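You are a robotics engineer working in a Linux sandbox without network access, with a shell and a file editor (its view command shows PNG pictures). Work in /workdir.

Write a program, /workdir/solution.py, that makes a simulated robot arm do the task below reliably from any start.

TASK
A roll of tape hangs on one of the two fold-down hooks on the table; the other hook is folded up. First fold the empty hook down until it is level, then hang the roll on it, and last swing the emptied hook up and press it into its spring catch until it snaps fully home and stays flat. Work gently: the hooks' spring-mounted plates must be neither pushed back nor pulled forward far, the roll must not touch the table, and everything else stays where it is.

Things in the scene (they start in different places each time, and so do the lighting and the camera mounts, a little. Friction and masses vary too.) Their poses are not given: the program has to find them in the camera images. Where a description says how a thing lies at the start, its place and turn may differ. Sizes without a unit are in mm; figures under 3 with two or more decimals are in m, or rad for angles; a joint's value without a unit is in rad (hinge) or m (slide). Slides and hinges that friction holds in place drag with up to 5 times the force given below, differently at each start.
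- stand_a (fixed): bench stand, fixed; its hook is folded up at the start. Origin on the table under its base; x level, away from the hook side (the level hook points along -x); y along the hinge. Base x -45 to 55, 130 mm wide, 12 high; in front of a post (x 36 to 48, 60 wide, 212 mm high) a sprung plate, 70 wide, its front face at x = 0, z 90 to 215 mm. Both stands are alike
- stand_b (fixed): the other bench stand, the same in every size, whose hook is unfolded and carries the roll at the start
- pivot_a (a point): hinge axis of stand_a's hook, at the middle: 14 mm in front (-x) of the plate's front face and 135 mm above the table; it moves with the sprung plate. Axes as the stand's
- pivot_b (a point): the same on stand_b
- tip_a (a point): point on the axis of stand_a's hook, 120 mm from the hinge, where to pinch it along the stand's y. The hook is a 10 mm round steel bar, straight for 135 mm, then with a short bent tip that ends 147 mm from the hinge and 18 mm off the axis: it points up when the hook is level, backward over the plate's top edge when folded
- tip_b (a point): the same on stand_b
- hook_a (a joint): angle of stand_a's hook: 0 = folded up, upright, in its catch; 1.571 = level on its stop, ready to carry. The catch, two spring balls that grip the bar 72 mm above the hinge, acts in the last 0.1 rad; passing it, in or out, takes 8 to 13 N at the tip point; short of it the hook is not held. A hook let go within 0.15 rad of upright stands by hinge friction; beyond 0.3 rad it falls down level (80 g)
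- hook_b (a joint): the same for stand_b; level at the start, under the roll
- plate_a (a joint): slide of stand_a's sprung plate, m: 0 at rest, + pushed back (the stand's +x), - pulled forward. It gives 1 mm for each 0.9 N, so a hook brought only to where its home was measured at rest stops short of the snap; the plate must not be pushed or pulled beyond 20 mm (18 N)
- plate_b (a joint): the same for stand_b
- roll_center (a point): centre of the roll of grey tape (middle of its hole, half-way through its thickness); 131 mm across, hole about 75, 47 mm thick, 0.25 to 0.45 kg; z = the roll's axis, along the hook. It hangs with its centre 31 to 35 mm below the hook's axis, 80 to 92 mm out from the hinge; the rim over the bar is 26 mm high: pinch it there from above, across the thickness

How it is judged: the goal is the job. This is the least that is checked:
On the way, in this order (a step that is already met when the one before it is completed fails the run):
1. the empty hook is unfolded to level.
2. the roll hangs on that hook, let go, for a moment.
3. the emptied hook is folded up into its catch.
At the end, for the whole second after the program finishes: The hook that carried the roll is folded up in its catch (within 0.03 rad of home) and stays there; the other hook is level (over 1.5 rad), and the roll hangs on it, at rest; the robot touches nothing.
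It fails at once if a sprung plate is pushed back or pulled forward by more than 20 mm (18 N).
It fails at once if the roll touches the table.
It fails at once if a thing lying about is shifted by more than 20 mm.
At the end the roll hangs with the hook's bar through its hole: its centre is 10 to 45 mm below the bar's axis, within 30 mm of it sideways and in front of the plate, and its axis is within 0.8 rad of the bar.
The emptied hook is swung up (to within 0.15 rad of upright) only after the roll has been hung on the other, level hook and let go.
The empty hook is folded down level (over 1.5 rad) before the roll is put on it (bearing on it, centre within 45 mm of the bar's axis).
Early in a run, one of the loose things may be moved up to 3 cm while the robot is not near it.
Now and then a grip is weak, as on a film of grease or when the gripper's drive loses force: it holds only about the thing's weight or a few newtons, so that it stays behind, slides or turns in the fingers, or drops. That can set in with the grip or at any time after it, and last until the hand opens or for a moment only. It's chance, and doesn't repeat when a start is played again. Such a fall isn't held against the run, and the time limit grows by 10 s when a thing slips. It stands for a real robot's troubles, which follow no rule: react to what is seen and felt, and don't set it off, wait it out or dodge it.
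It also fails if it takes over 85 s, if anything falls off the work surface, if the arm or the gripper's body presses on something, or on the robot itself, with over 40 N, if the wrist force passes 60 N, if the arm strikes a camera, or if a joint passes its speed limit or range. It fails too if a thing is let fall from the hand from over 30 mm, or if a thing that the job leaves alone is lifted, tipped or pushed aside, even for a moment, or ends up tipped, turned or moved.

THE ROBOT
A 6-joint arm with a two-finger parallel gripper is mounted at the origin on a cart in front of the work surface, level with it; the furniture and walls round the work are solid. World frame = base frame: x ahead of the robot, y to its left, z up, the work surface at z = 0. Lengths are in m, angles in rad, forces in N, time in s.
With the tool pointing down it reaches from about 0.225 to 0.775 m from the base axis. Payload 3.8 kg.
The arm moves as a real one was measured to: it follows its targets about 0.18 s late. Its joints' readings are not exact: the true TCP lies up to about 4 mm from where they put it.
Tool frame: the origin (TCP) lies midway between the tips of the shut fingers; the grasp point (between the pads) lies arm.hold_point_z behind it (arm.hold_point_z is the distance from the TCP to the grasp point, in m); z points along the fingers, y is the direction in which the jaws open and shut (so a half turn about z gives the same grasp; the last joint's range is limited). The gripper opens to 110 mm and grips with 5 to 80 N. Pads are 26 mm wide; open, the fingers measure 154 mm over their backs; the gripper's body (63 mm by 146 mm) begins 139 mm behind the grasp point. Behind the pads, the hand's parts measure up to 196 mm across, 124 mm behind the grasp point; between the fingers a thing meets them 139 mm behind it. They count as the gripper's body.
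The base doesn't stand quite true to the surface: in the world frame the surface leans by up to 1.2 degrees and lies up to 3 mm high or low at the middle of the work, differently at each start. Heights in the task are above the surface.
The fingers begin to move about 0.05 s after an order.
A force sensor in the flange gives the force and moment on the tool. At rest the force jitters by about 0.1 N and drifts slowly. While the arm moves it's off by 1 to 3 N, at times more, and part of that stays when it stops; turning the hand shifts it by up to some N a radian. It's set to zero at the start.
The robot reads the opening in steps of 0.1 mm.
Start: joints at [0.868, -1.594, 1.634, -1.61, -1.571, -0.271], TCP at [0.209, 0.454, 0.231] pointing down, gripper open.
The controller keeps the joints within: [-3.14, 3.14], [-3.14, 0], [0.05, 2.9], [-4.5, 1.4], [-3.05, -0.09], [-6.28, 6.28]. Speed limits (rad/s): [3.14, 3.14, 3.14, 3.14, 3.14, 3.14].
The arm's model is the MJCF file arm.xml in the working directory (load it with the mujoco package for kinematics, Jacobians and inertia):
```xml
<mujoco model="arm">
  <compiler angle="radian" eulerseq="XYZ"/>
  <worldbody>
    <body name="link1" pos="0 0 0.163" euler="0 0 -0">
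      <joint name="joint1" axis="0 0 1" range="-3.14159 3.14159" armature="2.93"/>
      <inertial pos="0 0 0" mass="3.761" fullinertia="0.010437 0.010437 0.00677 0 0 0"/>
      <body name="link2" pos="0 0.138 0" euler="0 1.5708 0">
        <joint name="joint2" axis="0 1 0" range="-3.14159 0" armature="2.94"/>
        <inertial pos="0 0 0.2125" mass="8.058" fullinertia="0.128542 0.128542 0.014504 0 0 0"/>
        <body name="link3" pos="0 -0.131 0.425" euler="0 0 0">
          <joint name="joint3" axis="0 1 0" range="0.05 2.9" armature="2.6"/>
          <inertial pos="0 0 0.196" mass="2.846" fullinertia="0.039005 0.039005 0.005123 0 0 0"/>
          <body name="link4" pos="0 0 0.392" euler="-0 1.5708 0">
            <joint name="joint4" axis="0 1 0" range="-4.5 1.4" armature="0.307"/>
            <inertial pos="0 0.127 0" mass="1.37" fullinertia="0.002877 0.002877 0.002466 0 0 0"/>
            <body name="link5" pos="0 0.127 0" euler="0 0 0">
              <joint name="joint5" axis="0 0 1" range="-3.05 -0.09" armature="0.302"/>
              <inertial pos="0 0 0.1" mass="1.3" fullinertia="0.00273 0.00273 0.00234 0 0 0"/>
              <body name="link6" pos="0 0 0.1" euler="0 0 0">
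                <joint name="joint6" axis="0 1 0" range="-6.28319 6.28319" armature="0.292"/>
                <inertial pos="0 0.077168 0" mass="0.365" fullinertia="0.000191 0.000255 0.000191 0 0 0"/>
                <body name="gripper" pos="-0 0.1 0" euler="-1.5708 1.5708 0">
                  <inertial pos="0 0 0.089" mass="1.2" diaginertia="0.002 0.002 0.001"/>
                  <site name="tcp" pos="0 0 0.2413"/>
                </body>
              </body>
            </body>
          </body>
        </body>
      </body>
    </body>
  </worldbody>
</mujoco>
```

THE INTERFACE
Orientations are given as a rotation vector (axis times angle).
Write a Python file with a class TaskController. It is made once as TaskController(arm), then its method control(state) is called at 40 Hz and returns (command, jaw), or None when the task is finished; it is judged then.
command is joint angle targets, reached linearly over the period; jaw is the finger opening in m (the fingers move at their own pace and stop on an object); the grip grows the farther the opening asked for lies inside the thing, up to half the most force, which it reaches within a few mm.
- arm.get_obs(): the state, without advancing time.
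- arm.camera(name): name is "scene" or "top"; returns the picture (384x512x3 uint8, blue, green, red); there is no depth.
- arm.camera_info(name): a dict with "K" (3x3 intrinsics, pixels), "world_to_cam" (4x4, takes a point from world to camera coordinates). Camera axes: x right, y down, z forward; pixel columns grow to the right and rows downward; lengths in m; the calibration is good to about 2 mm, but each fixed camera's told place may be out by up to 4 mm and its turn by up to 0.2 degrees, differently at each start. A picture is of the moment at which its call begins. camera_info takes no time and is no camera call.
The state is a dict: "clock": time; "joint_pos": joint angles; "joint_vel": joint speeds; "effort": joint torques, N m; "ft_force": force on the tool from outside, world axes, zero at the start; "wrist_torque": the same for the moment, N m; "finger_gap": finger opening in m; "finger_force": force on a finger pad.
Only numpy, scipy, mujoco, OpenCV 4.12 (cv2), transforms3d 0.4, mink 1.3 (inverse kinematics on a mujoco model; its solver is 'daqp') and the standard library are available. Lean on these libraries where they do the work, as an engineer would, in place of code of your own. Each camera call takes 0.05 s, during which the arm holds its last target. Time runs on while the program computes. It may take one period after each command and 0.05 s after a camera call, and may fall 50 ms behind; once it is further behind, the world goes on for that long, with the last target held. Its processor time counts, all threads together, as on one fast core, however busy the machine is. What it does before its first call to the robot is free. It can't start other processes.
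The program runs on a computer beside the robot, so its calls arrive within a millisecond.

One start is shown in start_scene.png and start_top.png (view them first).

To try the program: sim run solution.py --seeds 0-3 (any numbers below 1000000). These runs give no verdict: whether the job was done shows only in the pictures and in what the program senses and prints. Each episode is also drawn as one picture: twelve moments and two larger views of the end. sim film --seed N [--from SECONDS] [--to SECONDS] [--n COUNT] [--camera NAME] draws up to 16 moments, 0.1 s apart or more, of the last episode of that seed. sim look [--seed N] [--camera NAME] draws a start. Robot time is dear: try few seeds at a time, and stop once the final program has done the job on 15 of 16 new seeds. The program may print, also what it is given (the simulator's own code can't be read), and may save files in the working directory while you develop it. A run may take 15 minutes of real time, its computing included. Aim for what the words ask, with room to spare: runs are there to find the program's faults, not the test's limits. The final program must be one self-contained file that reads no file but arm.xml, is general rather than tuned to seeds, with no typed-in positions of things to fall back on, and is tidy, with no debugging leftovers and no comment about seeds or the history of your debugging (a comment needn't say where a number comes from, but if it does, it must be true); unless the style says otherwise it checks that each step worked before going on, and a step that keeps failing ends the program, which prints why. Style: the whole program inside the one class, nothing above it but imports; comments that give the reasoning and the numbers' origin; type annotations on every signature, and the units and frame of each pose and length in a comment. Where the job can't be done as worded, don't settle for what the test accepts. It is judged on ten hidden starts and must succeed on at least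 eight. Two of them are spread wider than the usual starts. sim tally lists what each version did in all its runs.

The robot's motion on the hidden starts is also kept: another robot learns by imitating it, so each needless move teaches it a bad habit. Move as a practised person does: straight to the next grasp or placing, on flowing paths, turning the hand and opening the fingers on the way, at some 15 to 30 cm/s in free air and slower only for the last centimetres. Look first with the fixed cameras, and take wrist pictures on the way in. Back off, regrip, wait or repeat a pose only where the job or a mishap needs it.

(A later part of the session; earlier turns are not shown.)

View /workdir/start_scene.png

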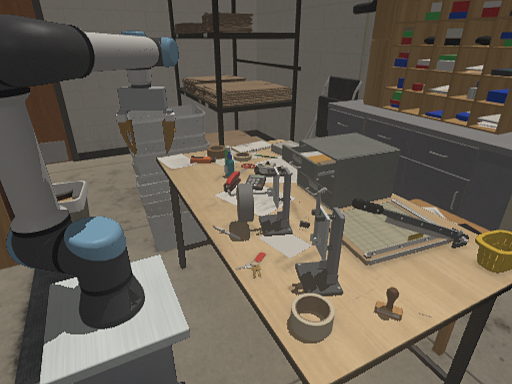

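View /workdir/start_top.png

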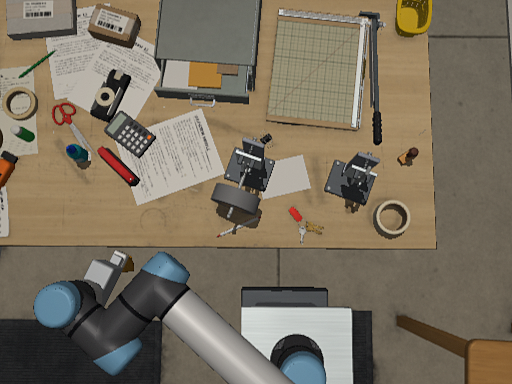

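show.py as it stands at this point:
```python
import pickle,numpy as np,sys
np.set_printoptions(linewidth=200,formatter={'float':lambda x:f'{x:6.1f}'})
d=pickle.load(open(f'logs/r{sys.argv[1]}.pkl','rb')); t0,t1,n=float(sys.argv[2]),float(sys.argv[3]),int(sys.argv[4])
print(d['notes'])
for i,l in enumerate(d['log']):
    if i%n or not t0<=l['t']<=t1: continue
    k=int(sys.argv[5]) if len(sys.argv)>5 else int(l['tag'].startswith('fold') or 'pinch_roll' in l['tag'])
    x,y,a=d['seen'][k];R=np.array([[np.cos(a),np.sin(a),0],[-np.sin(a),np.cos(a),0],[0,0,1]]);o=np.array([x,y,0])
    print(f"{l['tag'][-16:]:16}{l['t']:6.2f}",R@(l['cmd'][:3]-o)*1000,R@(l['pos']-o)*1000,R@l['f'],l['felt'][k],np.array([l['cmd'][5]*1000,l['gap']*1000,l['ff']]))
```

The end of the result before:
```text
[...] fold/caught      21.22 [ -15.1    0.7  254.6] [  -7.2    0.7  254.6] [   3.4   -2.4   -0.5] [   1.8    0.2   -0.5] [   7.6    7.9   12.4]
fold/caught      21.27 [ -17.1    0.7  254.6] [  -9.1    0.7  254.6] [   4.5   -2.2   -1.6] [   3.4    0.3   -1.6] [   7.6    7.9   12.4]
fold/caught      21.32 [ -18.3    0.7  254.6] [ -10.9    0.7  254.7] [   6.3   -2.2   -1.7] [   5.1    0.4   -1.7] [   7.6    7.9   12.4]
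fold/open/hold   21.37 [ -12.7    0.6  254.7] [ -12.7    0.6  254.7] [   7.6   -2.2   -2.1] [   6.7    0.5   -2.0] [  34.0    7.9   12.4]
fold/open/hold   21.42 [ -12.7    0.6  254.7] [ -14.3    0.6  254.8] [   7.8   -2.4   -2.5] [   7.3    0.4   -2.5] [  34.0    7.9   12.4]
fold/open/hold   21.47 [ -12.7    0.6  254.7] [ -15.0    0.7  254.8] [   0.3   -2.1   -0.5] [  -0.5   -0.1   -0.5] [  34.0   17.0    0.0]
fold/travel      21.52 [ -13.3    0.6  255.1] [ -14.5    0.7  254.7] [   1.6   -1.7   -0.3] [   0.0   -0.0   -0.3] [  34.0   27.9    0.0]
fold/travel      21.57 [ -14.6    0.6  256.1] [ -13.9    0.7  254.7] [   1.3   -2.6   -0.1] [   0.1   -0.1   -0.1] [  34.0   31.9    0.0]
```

```bash
cd /workdir; python show.py 0 1.5 6.5 2 | cut -c1-200
```

```text
[0.7575048760347686, ('off', 0, np.float64(-0.0015760000000000001)), (0.8301538696399942, 1, np.float64(0.08400000000000005)), (0.0, 0.0, 0.24, 0.24, 0.020377114347702365, np.float64(0.381780424123022
unfold/travel     1.53 [-230.3    8.1  258.1] [-275.6   11.2  255.4] [   4.0   -0.5   -0.5] [   0.6   -0.2   -0.5] [  68.1   74.3    0.0]
unfold/travel     1.58 [-218.7    7.4  258.9] [-264.0   10.5  256.1] [   5.3   -0.3    0.4] [   0.7   -0.2    0.4] [  65.3   71.5    0.0]
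unfold/travel     1.63 [-207.1    6.7  259.6] [-252.4    9.9  256.9] [   6.0   -1.7    1.1] [   0.7   -0.3    1.2] [  62.5   68.6    0.0]
unfold/travel     1.68 [-195.5    6.1  260.3] [-240.8    9.2  257.6] [   5.9   -1.9   -0.3] [   0.8   -0.3   -0.3] [  59.7   65.9    0.0]
unfold/travel     1.73 [-183.9    5.4  261.0] [-229.2    8.5  258.3] [   7.3   -1.3   -0.2] [   0.9   -0.3   -0.2] [  56.9   63.2    0.0]
unfold/travel     1.78 [-172.3    4.7  261.8] [-217.6    7.9  259.1] [   5.0   -2.5   -0.6] [   0.9   -0.4   -0.6] [  54.1   60.3    0.0]
unfold/travel     1.83 [-160.7    4.1  262.5] [-206.0    7.2  259.8] [   7.3   -2.7   -0.3] [   0.9   -0.4   -0.2] [  51.3   57.5    0.0]
unfold/travel     1.88 [-149.1    3.4  263.2] [-194.4    6.5  260.5] [   8.5   -3.4   -0.4] [   1.0   -0.5   -0.3] [  48.5   54.7    0.0]
unfold/travel     1.93 [-137.4    2.8  264.0] [-182.8    5.9  261.3] [   9.2   -3.2    0.4] [   1.0   -0.5    0.5] [  45.7   51.9    0.0]
unfold/travel     1.98 [-125.6    2.1  264.5] [-171.2    5.2  262.0] [   8.7   -4.7   -0.1] [   1.1   -0.5   -0.1] [  43.0   49.0    0.0]
unfold/travel     2.03 [-113.3    1.6  264.8] [-159.6    4.6  262.8] [   9.7   -3.7    0.2] [   1.1   -0.6    0.3] [  40.6   46.3    0.0]
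unfold/travel     2.08 [-100.5    1.1  264.6] [-147.9    3.9  263.5] [   8.7   -5.3    0.1] [   1.1   -0.6    0.1] [  38.5   43.7    0.0]
unfold/travel     2.13 [ -87.6    0.7  264.2] [-136.0    3.3  264.0] [   8.7   -5.3    0.7] [   1.0   -0.7    0.7] [  36.8   41.2    0.0]
unfold/travel     2.18 [ -75.9    0.4  263.4] [-123.9    2.7  264.4] [   8.1   -5.8   -0.2] [   1.1   -0.8   -0.1] [  35.6   39.2    0.0]
unfold/travel     2.23 [ -65.6    0.2  262.5] [-111.5    2.2  264.5] [   9.3   -5.6    0.4] [   1.2   -0.8    0.5] [  34.8   37.4    0.0]
unfold/travel     2.28 [ -56.6    0.1  261.5] [ -99.2    1.8  264.4] [  10.6   -5.5    0.5] [   1.5   -0.8    0.6] [  34.4   36.0    0.0]
unfold/travel     2.33 [ -48.9    0.0  260.5] [ -87.5    1.3  263.9] [  10.4   -5.2    0.1] [   1.5   -0.9    0.2] [  34.1   35.2    0.0]
unfold/travel     2.38 [ -42.2    0.0  259.5] [ -76.6    1.0  263.1] [  10.2   -7.7   -0.7] [   1.6   -0.9   -0.6] [  34.0   34.5    0.0]
unfold/travel     2.43 [ -36.4    0.0  258.6] [ -66.7    0.7  262.3] [  10.8   -7.0   -0.7] [   1.6   -0.9   -0.6] [  34.0   34.2    0.0]
unfold/travel     2.48 [ -31.4    0.0  257.8] [ -58.0    0.5  261.3] [  10.3   -7.8   -0.4] [   1.7   -0.9   -0.3] [  34.0   34.1    0.0]
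unfold/travel     2.53 [ -27.2    0.0  257.1] [ -50.2    0.3  260.4] [   8.8   -8.0    0.4] [   1.6   -1.0    0.5] [  34.0   34.0    0.0]
unfold/travel     2.58 [ -23.5    0.0  256.5] [ -43.5    0.2  259.5] [  10.6   -7.2    0.0] [   1.6   -0.9    0.1] [  34.0   34.0    0.0]
unfold/travel     2.63 [ -20.4    0.0  256.0] [ -37.6    0.1  258.6] [  10.4   -7.4   -0.0] [   1.5   -1.0    0.1] [  34.0   34.0    0.0]
unfold/travel     2.68 [ -17.6    0.0  255.6] [ -32.5    0.1  257.8] [  10.3   -7.6   -0.6] [   1.5   -0.9   -0.5] [  34.0   34.0    0.0]
unfold/travel     2.73 [ -15.3    0.0  255.2] [ -28.1    0.1  257.2] [  10.5   -7.0   -0.9] [   1.5   -0.9   -0.8] [  34.0   34.0    0.0]
unfold/travel     2.78 [ -14.1    0.0  255.0] [ -24.3    0.0  256.6] [  11.1   -7.1   -1.2] [   1.4   -1.0   -1.1] [  34.0   34.0    0.0]
unfold/travel     2.83 [ -14.0    0.0  255.0] [ -21.1    0.0  256.2] [  10.6   -7.1    0.1] [   1.5   -1.0    0.2] [  34.0   34.0    0.0]
unfold/travel     2.88 [ -14.0    0.0  255.0] [ -18.5   -0.0  255.7] [  10.7   -7.8   -0.1] [   1.5   -0.9    0.0] [  34.0   34.0    0.0]
unfold/pinch_bar  2.93 [ -14.0    0.0  255.0] [ -16.7   -0.0  255.3] [  10.8   -7.1   -0.2] [   0.0    0.0    0.0] [  32.9   34.0    0.0]
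unfold/pinch_bar  2.98 [ -14.0    0.0  255.0] [ -15.6   -0.0  255.2] [  10.4   -7.4    0.1] [  -0.1    0.0    0.3] [  30.6   34.0    0.0]
unfold/pinch_bar  3.03 [ -14.0    0.0  255.0] [ -14.9   -0.0  255.1] [  10.5   -7.6   -0.3] [  -0.2    0.0   -0.1] [  28.4   32.7    0.0]
unfold/pinch_bar  3.08 [ -14.0    0.0  255.0] [ -14.5   -0.0  255.0] [  10.5   -7.3   -0.3] [  -0.2    0.0   -0.1] [  26.1   31.0    0.0]
unfold/pinch_bar  3.13 [ -14.0    0.0  255.0] [ -14.3   -0.0  255.0] [  10.1   -7.2   -0.5] [  -0.2    0.0   -0.3] [  23.9   28.8    0.0]
unfold/pinch_bar  3.18 [ -14.0    0.0  255.0] [ -14.2   -0.0  255.0] [  10.3   -7.5   -0.5] [  -0.2    0.0   -0.3] [  21.6   26.6    0.0]
unfold/pinch_bar  3.23 [ -14.0    0.0  255.0] [ -14.1   -0.0  255.0] [  10.2   -7.6   -0.8] [  -0.3    0.0   -0.6] [  19.4   24.4    0.0]
unfold/pinch_bar  3.28 [ -14.0    0.0  255.0] [ -14.1   -0.0  255.0] [   9.9   -7.5   -0.1] [  -0.2    0.0    0.1] [  17.1   22.1    0.0]
unfold/pinch_bar  3.33 [ -14.0    0.0  255.0] [ -14.0   -0.0  255.0] [  10.2   -7.3   -0.2] [  -0.2   -0.0    0.0] [  14.9   19.9    0.0]
unfold/pinch_bar  3.38 [ -14.0    0.0  255.0] [ -14.0   -0.0  255.0] [  10.1   -7.4   -0.4] [  -0.3    0.1   -0.2] [  12.6   17.7    0.0]
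unfold/pinch_bar  3.43 [ -14.0    0.0  255.0] [ -14.0   -0.0  255.0] [  10.2   -7.4   -0.2] [  -0.2    0.1   -0.0] [  10.4   15.3    0.0]
unfold/pinch_bar  3.48 [ -14.0   -1.6  255.0] [ -14.0   -0.1  255.0] [  10.0  -10.2    0.2] [  -0.3   -3.2    0.4] [  13.2   13.2    1.5]
unfold/pinch_bar  3.53 [ -14.0   -1.6  255.0] [ -13.9   -0.5  254.9] [  10.3  -13.9    0.5] [  -0.4   -7.8    0.7] [  12.9   11.0    3.6]
unfold/pinch_bar  3.58 [ -14.0   -1.6  255.0] [ -13.9   -0.7  254.9] [  10.1   -9.1    0.2] [  -0.4   -1.8    0.4] [  12.3   12.3    0.9]
unfold/pinch_bar  3.63 [ -14.0   -1.6  255.0] [ -13.9   -0.9  255.0] [   9.7   -8.0   -0.7] [  -0.3   -0.5   -0.5] [  11.3   12.6    0.2]
unfold/pinch_bar  3.68 [ -14.0   -1.6  255.0] [ -14.0   -1.1  255.0] [  10.1   -7.4   -0.2] [  -0.3   -0.3   -0.0] [   9.9   12.3    0.2]
unfold/pinch_bar  3.73 [ -14.0   -1.6  255.0] [ -14.0   -1.4  255.0] [  10.2   -8.3   -0.4] [  -0.3   -1.2   -0.2] [   8.1   11.4    0.6]
d/pinch_bar/hold  3.78 [ -14.0   -1.6  255.0] [ -14.0   -1.6  255.0] [  10.2  -10.8   -0.0] [  -0.3   -3.3    0.2] [   7.0   10.1    1.5]
d/pinch_bar/hold  3.83 [ -14.0   -1.6  255.0] [ -13.9   -1.9  254.9] [  10.2  -12.1    0.6] [  -0.2   -4.9    0.8] [   7.0    8.4    5.9]
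d/pinch_bar/hold  3.88 [ -14.0   -1.6  255.0] [ -13.9   -2.1  255.0] [  10.3  -12.0    0.2] [  -0.3   -4.5    0.4] [   7.0    7.7   15.4]
d/pinch_bar/hold  3.93 [ -14.0   -1.6  255.0] [ -13.9   -2.1  255.0] [  10.1  -11.8   -0.4] [  -0.3   -4.3   -0.2] [   7.0    7.5   20.3]
nfold/swing_down  3.98 [ -15.0   -1.7  255.0] [ -13.9   -2.1  255.0] [  10.3  -11.8    0.1] [  -0.3   -4.2    0.3] [   7.0    7.5   21.2]
nfold/swing_down  4.03 [ -16.9   -1.8  255.0] [ -13.9   -2.0  255.0] [  10.1  -11.5    0.8] [  -0.2   -4.1    1.0] [   7.0    7.5   21.3]
nfold/swing_down  4.08 [ -18.9   -1.9  254.9] [ -14.1   -2.1  254.9] [  11.1  -11.3    1.0] [   0.0   -3.6    1.2] [   7.0    7.5   21.4]
nfold/swing_down  4.13 [ -20.9   -2.0  254.8] [ -14.7   -2.1  254.9] [  12.5  -11.7    1.9] [   0.3   -3.2    2.1] [   7.0    7.5   21.4]
nfold/swing_down  4.18 [ -22.9   -2.1  254.7] [ -15.8   -2.2  254.9] [  13.1  -11.0    1.7] [   0.9   -2.7    1.9] [   7.0    7.5   21.3]
nfold/swing_down  4.23 [ -24.9   -2.2  254.5] [ -17.2   -2.2  255.0] [  14.5  -10.8    2.5] [   2.0   -2.5    2.6] [   7.0    7.5   21.3]
nfold/swing_down  4.28 [ -26.9   -2.3  254.3] [ -18.8   -2.3  255.0] [  15.4  -10.1    2.4] [   3.1   -2.2    2.6] [   7.0    7.5   21.4]
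nfold/swing_down  4.33 [ -28.9   -2.3  254.1] [ -20.5   -2.3  255.0] [  16.3  -10.0    3.4] [   4.3   -2.0    3.5] [   7.0    7.5   21.4]
nfold/swing_down  4.38 [ -30.9   -2.4  253.8] [ -22.4   -2.4  255.0] [  15.3  -10.1    4.9] [   3.5   -2.2    5.0] [   7.0    7.5   21.4]
nfold/swing_down  4.43 [ -32.9   -2.5  253.5] [ -24.4   -2.4  255.0] [  12.9  -10.1    5.6] [   1.7   -2.5    5.7] [   7.0    7.5   21.4]
nfold/swing_down  4.48 [ -35.4   -2.5  253.1] [ -26.5   -2.4  254.8] [  12.5   -9.7    4.6] [   1.6   -2.2    4.8] [   7.0    7.5   21.5]
nfold/swing_down  4.53 [ -38.4   -2.6  252.5] [ -28.5   -2.5  254.6] [  12.8   -9.7    5.5] [   1.6   -2.3    5.6] [   7.0    7.5   21.6]
nfold/swing_down  4.58 [ -42.1   -2.7  251.7] [ -30.6   -2.5  254.4] [  13.3  -10.2    6.5] [   1.6   -2.3    6.6] [   7.0    7.5   21.6]
nfold/swing_down  4.63 [ -46.7   -2.7  250.5] [ -32.9   -2.6  254.1] [  13.3   -9.9    7.6] [   1.5   -2.4    7.7] [   7.0    7.5   21.6]
nfold/swing_down  4.68 [ -52.3   -2.8  248.7] [ -35.7   -2.6  253.7] [  12.9  -11.6    9.3] [   1.4   -2.6    9.4] [   7.0    7.5   21.6]
nfold/swing_down  4.73 [ -59.2   -2.9  246.2] [ -39.0   -2.7  253.1] [  13.6  -11.2   10.0] [   1.5   -2.8   10.0] [   7.1    7.5   21.7]
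nfold/swing_down  4.78 [ -66.9   -3.0  242.7] [ -43.1   -2.7  252.1] [  12.7  -11.6   10.0] [   1.4   -3.3   10.1] [   7.3    7.5   21.7]
nfold/swing_down  4.83 [ -74.4   -3.1  238.7] [ -48.1   -2.8  250.7] [  12.5  -11.9    9.7] [   0.4   -3.8    9.7] [   7.5    7.5   19.8]
nfold/swing_down  4.88 [ -81.5   -3.2  234.2] [ -54.1   -2.9  248.4] [  12.0  -12.5    9.3] [  -0.7   -4.3    9.2] [   7.6    7.7   16.6]
nfold/swing_down  4.93 [ -88.4   -3.4  229.2] [ -60.8   -3.0  245.5] [  11.4  -11.4    7.9] [  -1.3   -4.8    7.8] [   7.6    7.8   13.6]
nfold/swing_down  4.98 [ -94.9   -3.5  223.6] [ -67.8   -3.1  241.9] [  11.6  -12.5    7.6] [  -1.6   -5.1    7.3] [   7.6    7.9   13.1]
nfold/swing_down  5.03 [-100.9   -3.7  217.7] [ -74.7   -3.2  237.9] [  11.1  -13.0    6.5] [  -1.6   -5.2    6.4] [   7.6    7.9   13.2]
nfold/swing_down  5.08 [-106.6   -3.8  211.3] [ -81.5   -3.4  233.3] [  10.5  -12.9    5.9] [  -1.7   -5.2    5.9] [   7.6    7.9   13.5]
nfold/swing_down  5.13 [-111.8   -4.0  204.6] [ -88.1   -3.5  228.3] [   9.3  -13.5    5.5] [  -1.7   -5.1    5.6] [   7.6    7.9   13.7]
nfold/swing_down  5.18 [-116.4   -4.1  197.5] [ -94.4   -3.6  222.7] [  10.5  -13.7    5.7] [  -1.8   -4.9    5.6] [   7.6    7.9   13.9]
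nfold/swing_down  5.23 [-120.6   -4.3  190.1] [-100.3   -3.7  216.8] [  10.8  -13.0    6.1] [  -2.0   -4.6    5.9] [   7.6    7.9   13.7]
nfold/swing_down  5.28 [-124.2   -4.4  182.4] [-105.8   -3.8  210.4] [  10.8  -12.3    5.1] [  -2.1   -4.3    4.9] [   7.6    7.9   12.8]
nfold/swing_down  5.33 [-127.3   -4.5  174.5] [-110.9   -4.0  203.6] [  10.0  -11.7    4.8] [  -2.3   -4.0    4.7] [   7.6    7.9   11.6]
nfold/swing_down  5.38 [-129.8   -4.6  166.4] [-115.5   -4.1  196.4] [   9.9  -10.4    4.2] [  -2.6   -3.5    4.0] [   7.6    7.8   10.1]
nfold/swing_down  5.43 [-131.5   -4.7  159.1] [-119.7   -4.2  188.9] [   9.9  -10.2    3.3] [  -2.6   -3.1    3.2] [   7.6    7.8    9.3]
nfold/swing_down  5.48 [-132.6   -4.8  153.3] [-123.2   -4.3  181.2] [   9.9  -10.4    3.3] [  -2.7   -2.5    3.2] [   7.6    7.8    8.9]
nfold/swing_down  5.53 [-133.2   -4.9  148.5] [-126.2   -4.4  173.6] [  10.4   -9.2    3.0] [  -2.5   -1.7    2.8] [   7.6    7.8    8.6]
nfold/swing_down  5.58 [-133.6   -4.9  144.7] [-128.5   -4.5  166.4] [   9.9   -8.4    2.9] [  -2.3   -0.9    2.8] [   7.6    7.8    8.3]
nfold/swing_down  5.63 [-133.8   -4.9  141.7] [-130.3   -4.6  160.0] [   9.7   -7.4    2.4] [  -2.1   -0.2    2.4] [   7.6    7.8    8.1]
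nfold/swing_down  5.68 [-133.9   -4.9  139.3] [-131.5   -4.6  154.5] [  11.2   -6.6    2.9] [  -1.8    0.4    2.6] [   7.6    7.8    7.9]
nfold/swing_down  5.73 [-134.0   -4.9  137.3] [-132.4   -4.7  149.9] [  11.8   -6.8    3.4] [  -1.7    0.9    3.1] [   7.6    7.8    7.8]
nfold/swing_down  5.78 [-134.0   -4.8  135.7] [-133.0   -4.7  146.0] [  11.6   -7.0    2.5] [  -1.4    1.1    2.3] [   7.6    7.8    7.8]
nfold/swing_down  5.83 [-134.0   -4.8  134.2] [-133.3   -4.7  142.9] [  11.6   -6.4    1.9] [  -1.2    1.3    1.7] [   7.6    7.8    7.7]
nfold/swing_down  5.88 [-134.0   -4.8  132.7] [-133.5   -4.7  140.3] [  11.8   -6.7    2.9] [  -1.2    1.2    2.7] [   7.6    7.8    7.6]
nfold/swing_down  5.93 [-133.9   -4.7  131.2] [-133.7   -4.7  138.2] [  11.9   -5.8    2.6] [  -1.1    1.2    2.4] [   7.6    7.8    7.6]
unfold/open/hold  5.98 [-133.9   -4.7  137.2] [-133.5   -4.6  136.6] [  11.0   -8.0   12.0] [  -1.6   -0.9   11.8] [  34.0    7.8    7.5]
unfold/open/hold  6.03 [-133.9   -4.7  137.2] [-133.5   -4.6  135.6] [  10.7   -7.0    1.4] [  -2.4    0.1    1.2] [  34.0   10.8    0.0]
unfold/open/hold  6.08 [-133.9   -4.7  137.2] [-134.0   -4.9  135.2] [  10.3   -7.1    1.3] [  -2.5   -0.1    1.1] [  34.0   23.7    0.0]
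inch_roll/travel  6.28 [  75.0  237.6  138.5] [  75.0  237.6  136.9] [  -1.2  -12.5    1.6] [  -1.3    1.9    1.5] [  34.0   33.8    0.0]
inch_roll/travel  6.33 [  75.0  237.6  141.3] [  75.0  237.6  137.1] [  -0.8  -13.0    1.6] [  -1.3    2.0    1.3] [  34.0   34.0    0.0]
inch_roll/travel  6.38 [  75.0  237.6  146.2] [  74.9  237.6  137.5] [  -0.8  -12.9    1.3] [  -1.2    1.9    1.1] [  34.0   34.0    0.0]
inch_roll/travel  6.43 [  75.0  237.6  153.2] [  74.9  237.6  138.5] [  -1.2  -12.7    0.9] [  -1.2    1.9    0.8] [  34.0   34.0    0.0]
inch_roll/travel  6.48 [  75.0  237.6  162.2] [  74.8  237.6  140.8] [  -1.4  -12.6    0.6] [  -1.2    1.9    0.5] [  34.0   34.0    0.0]
```

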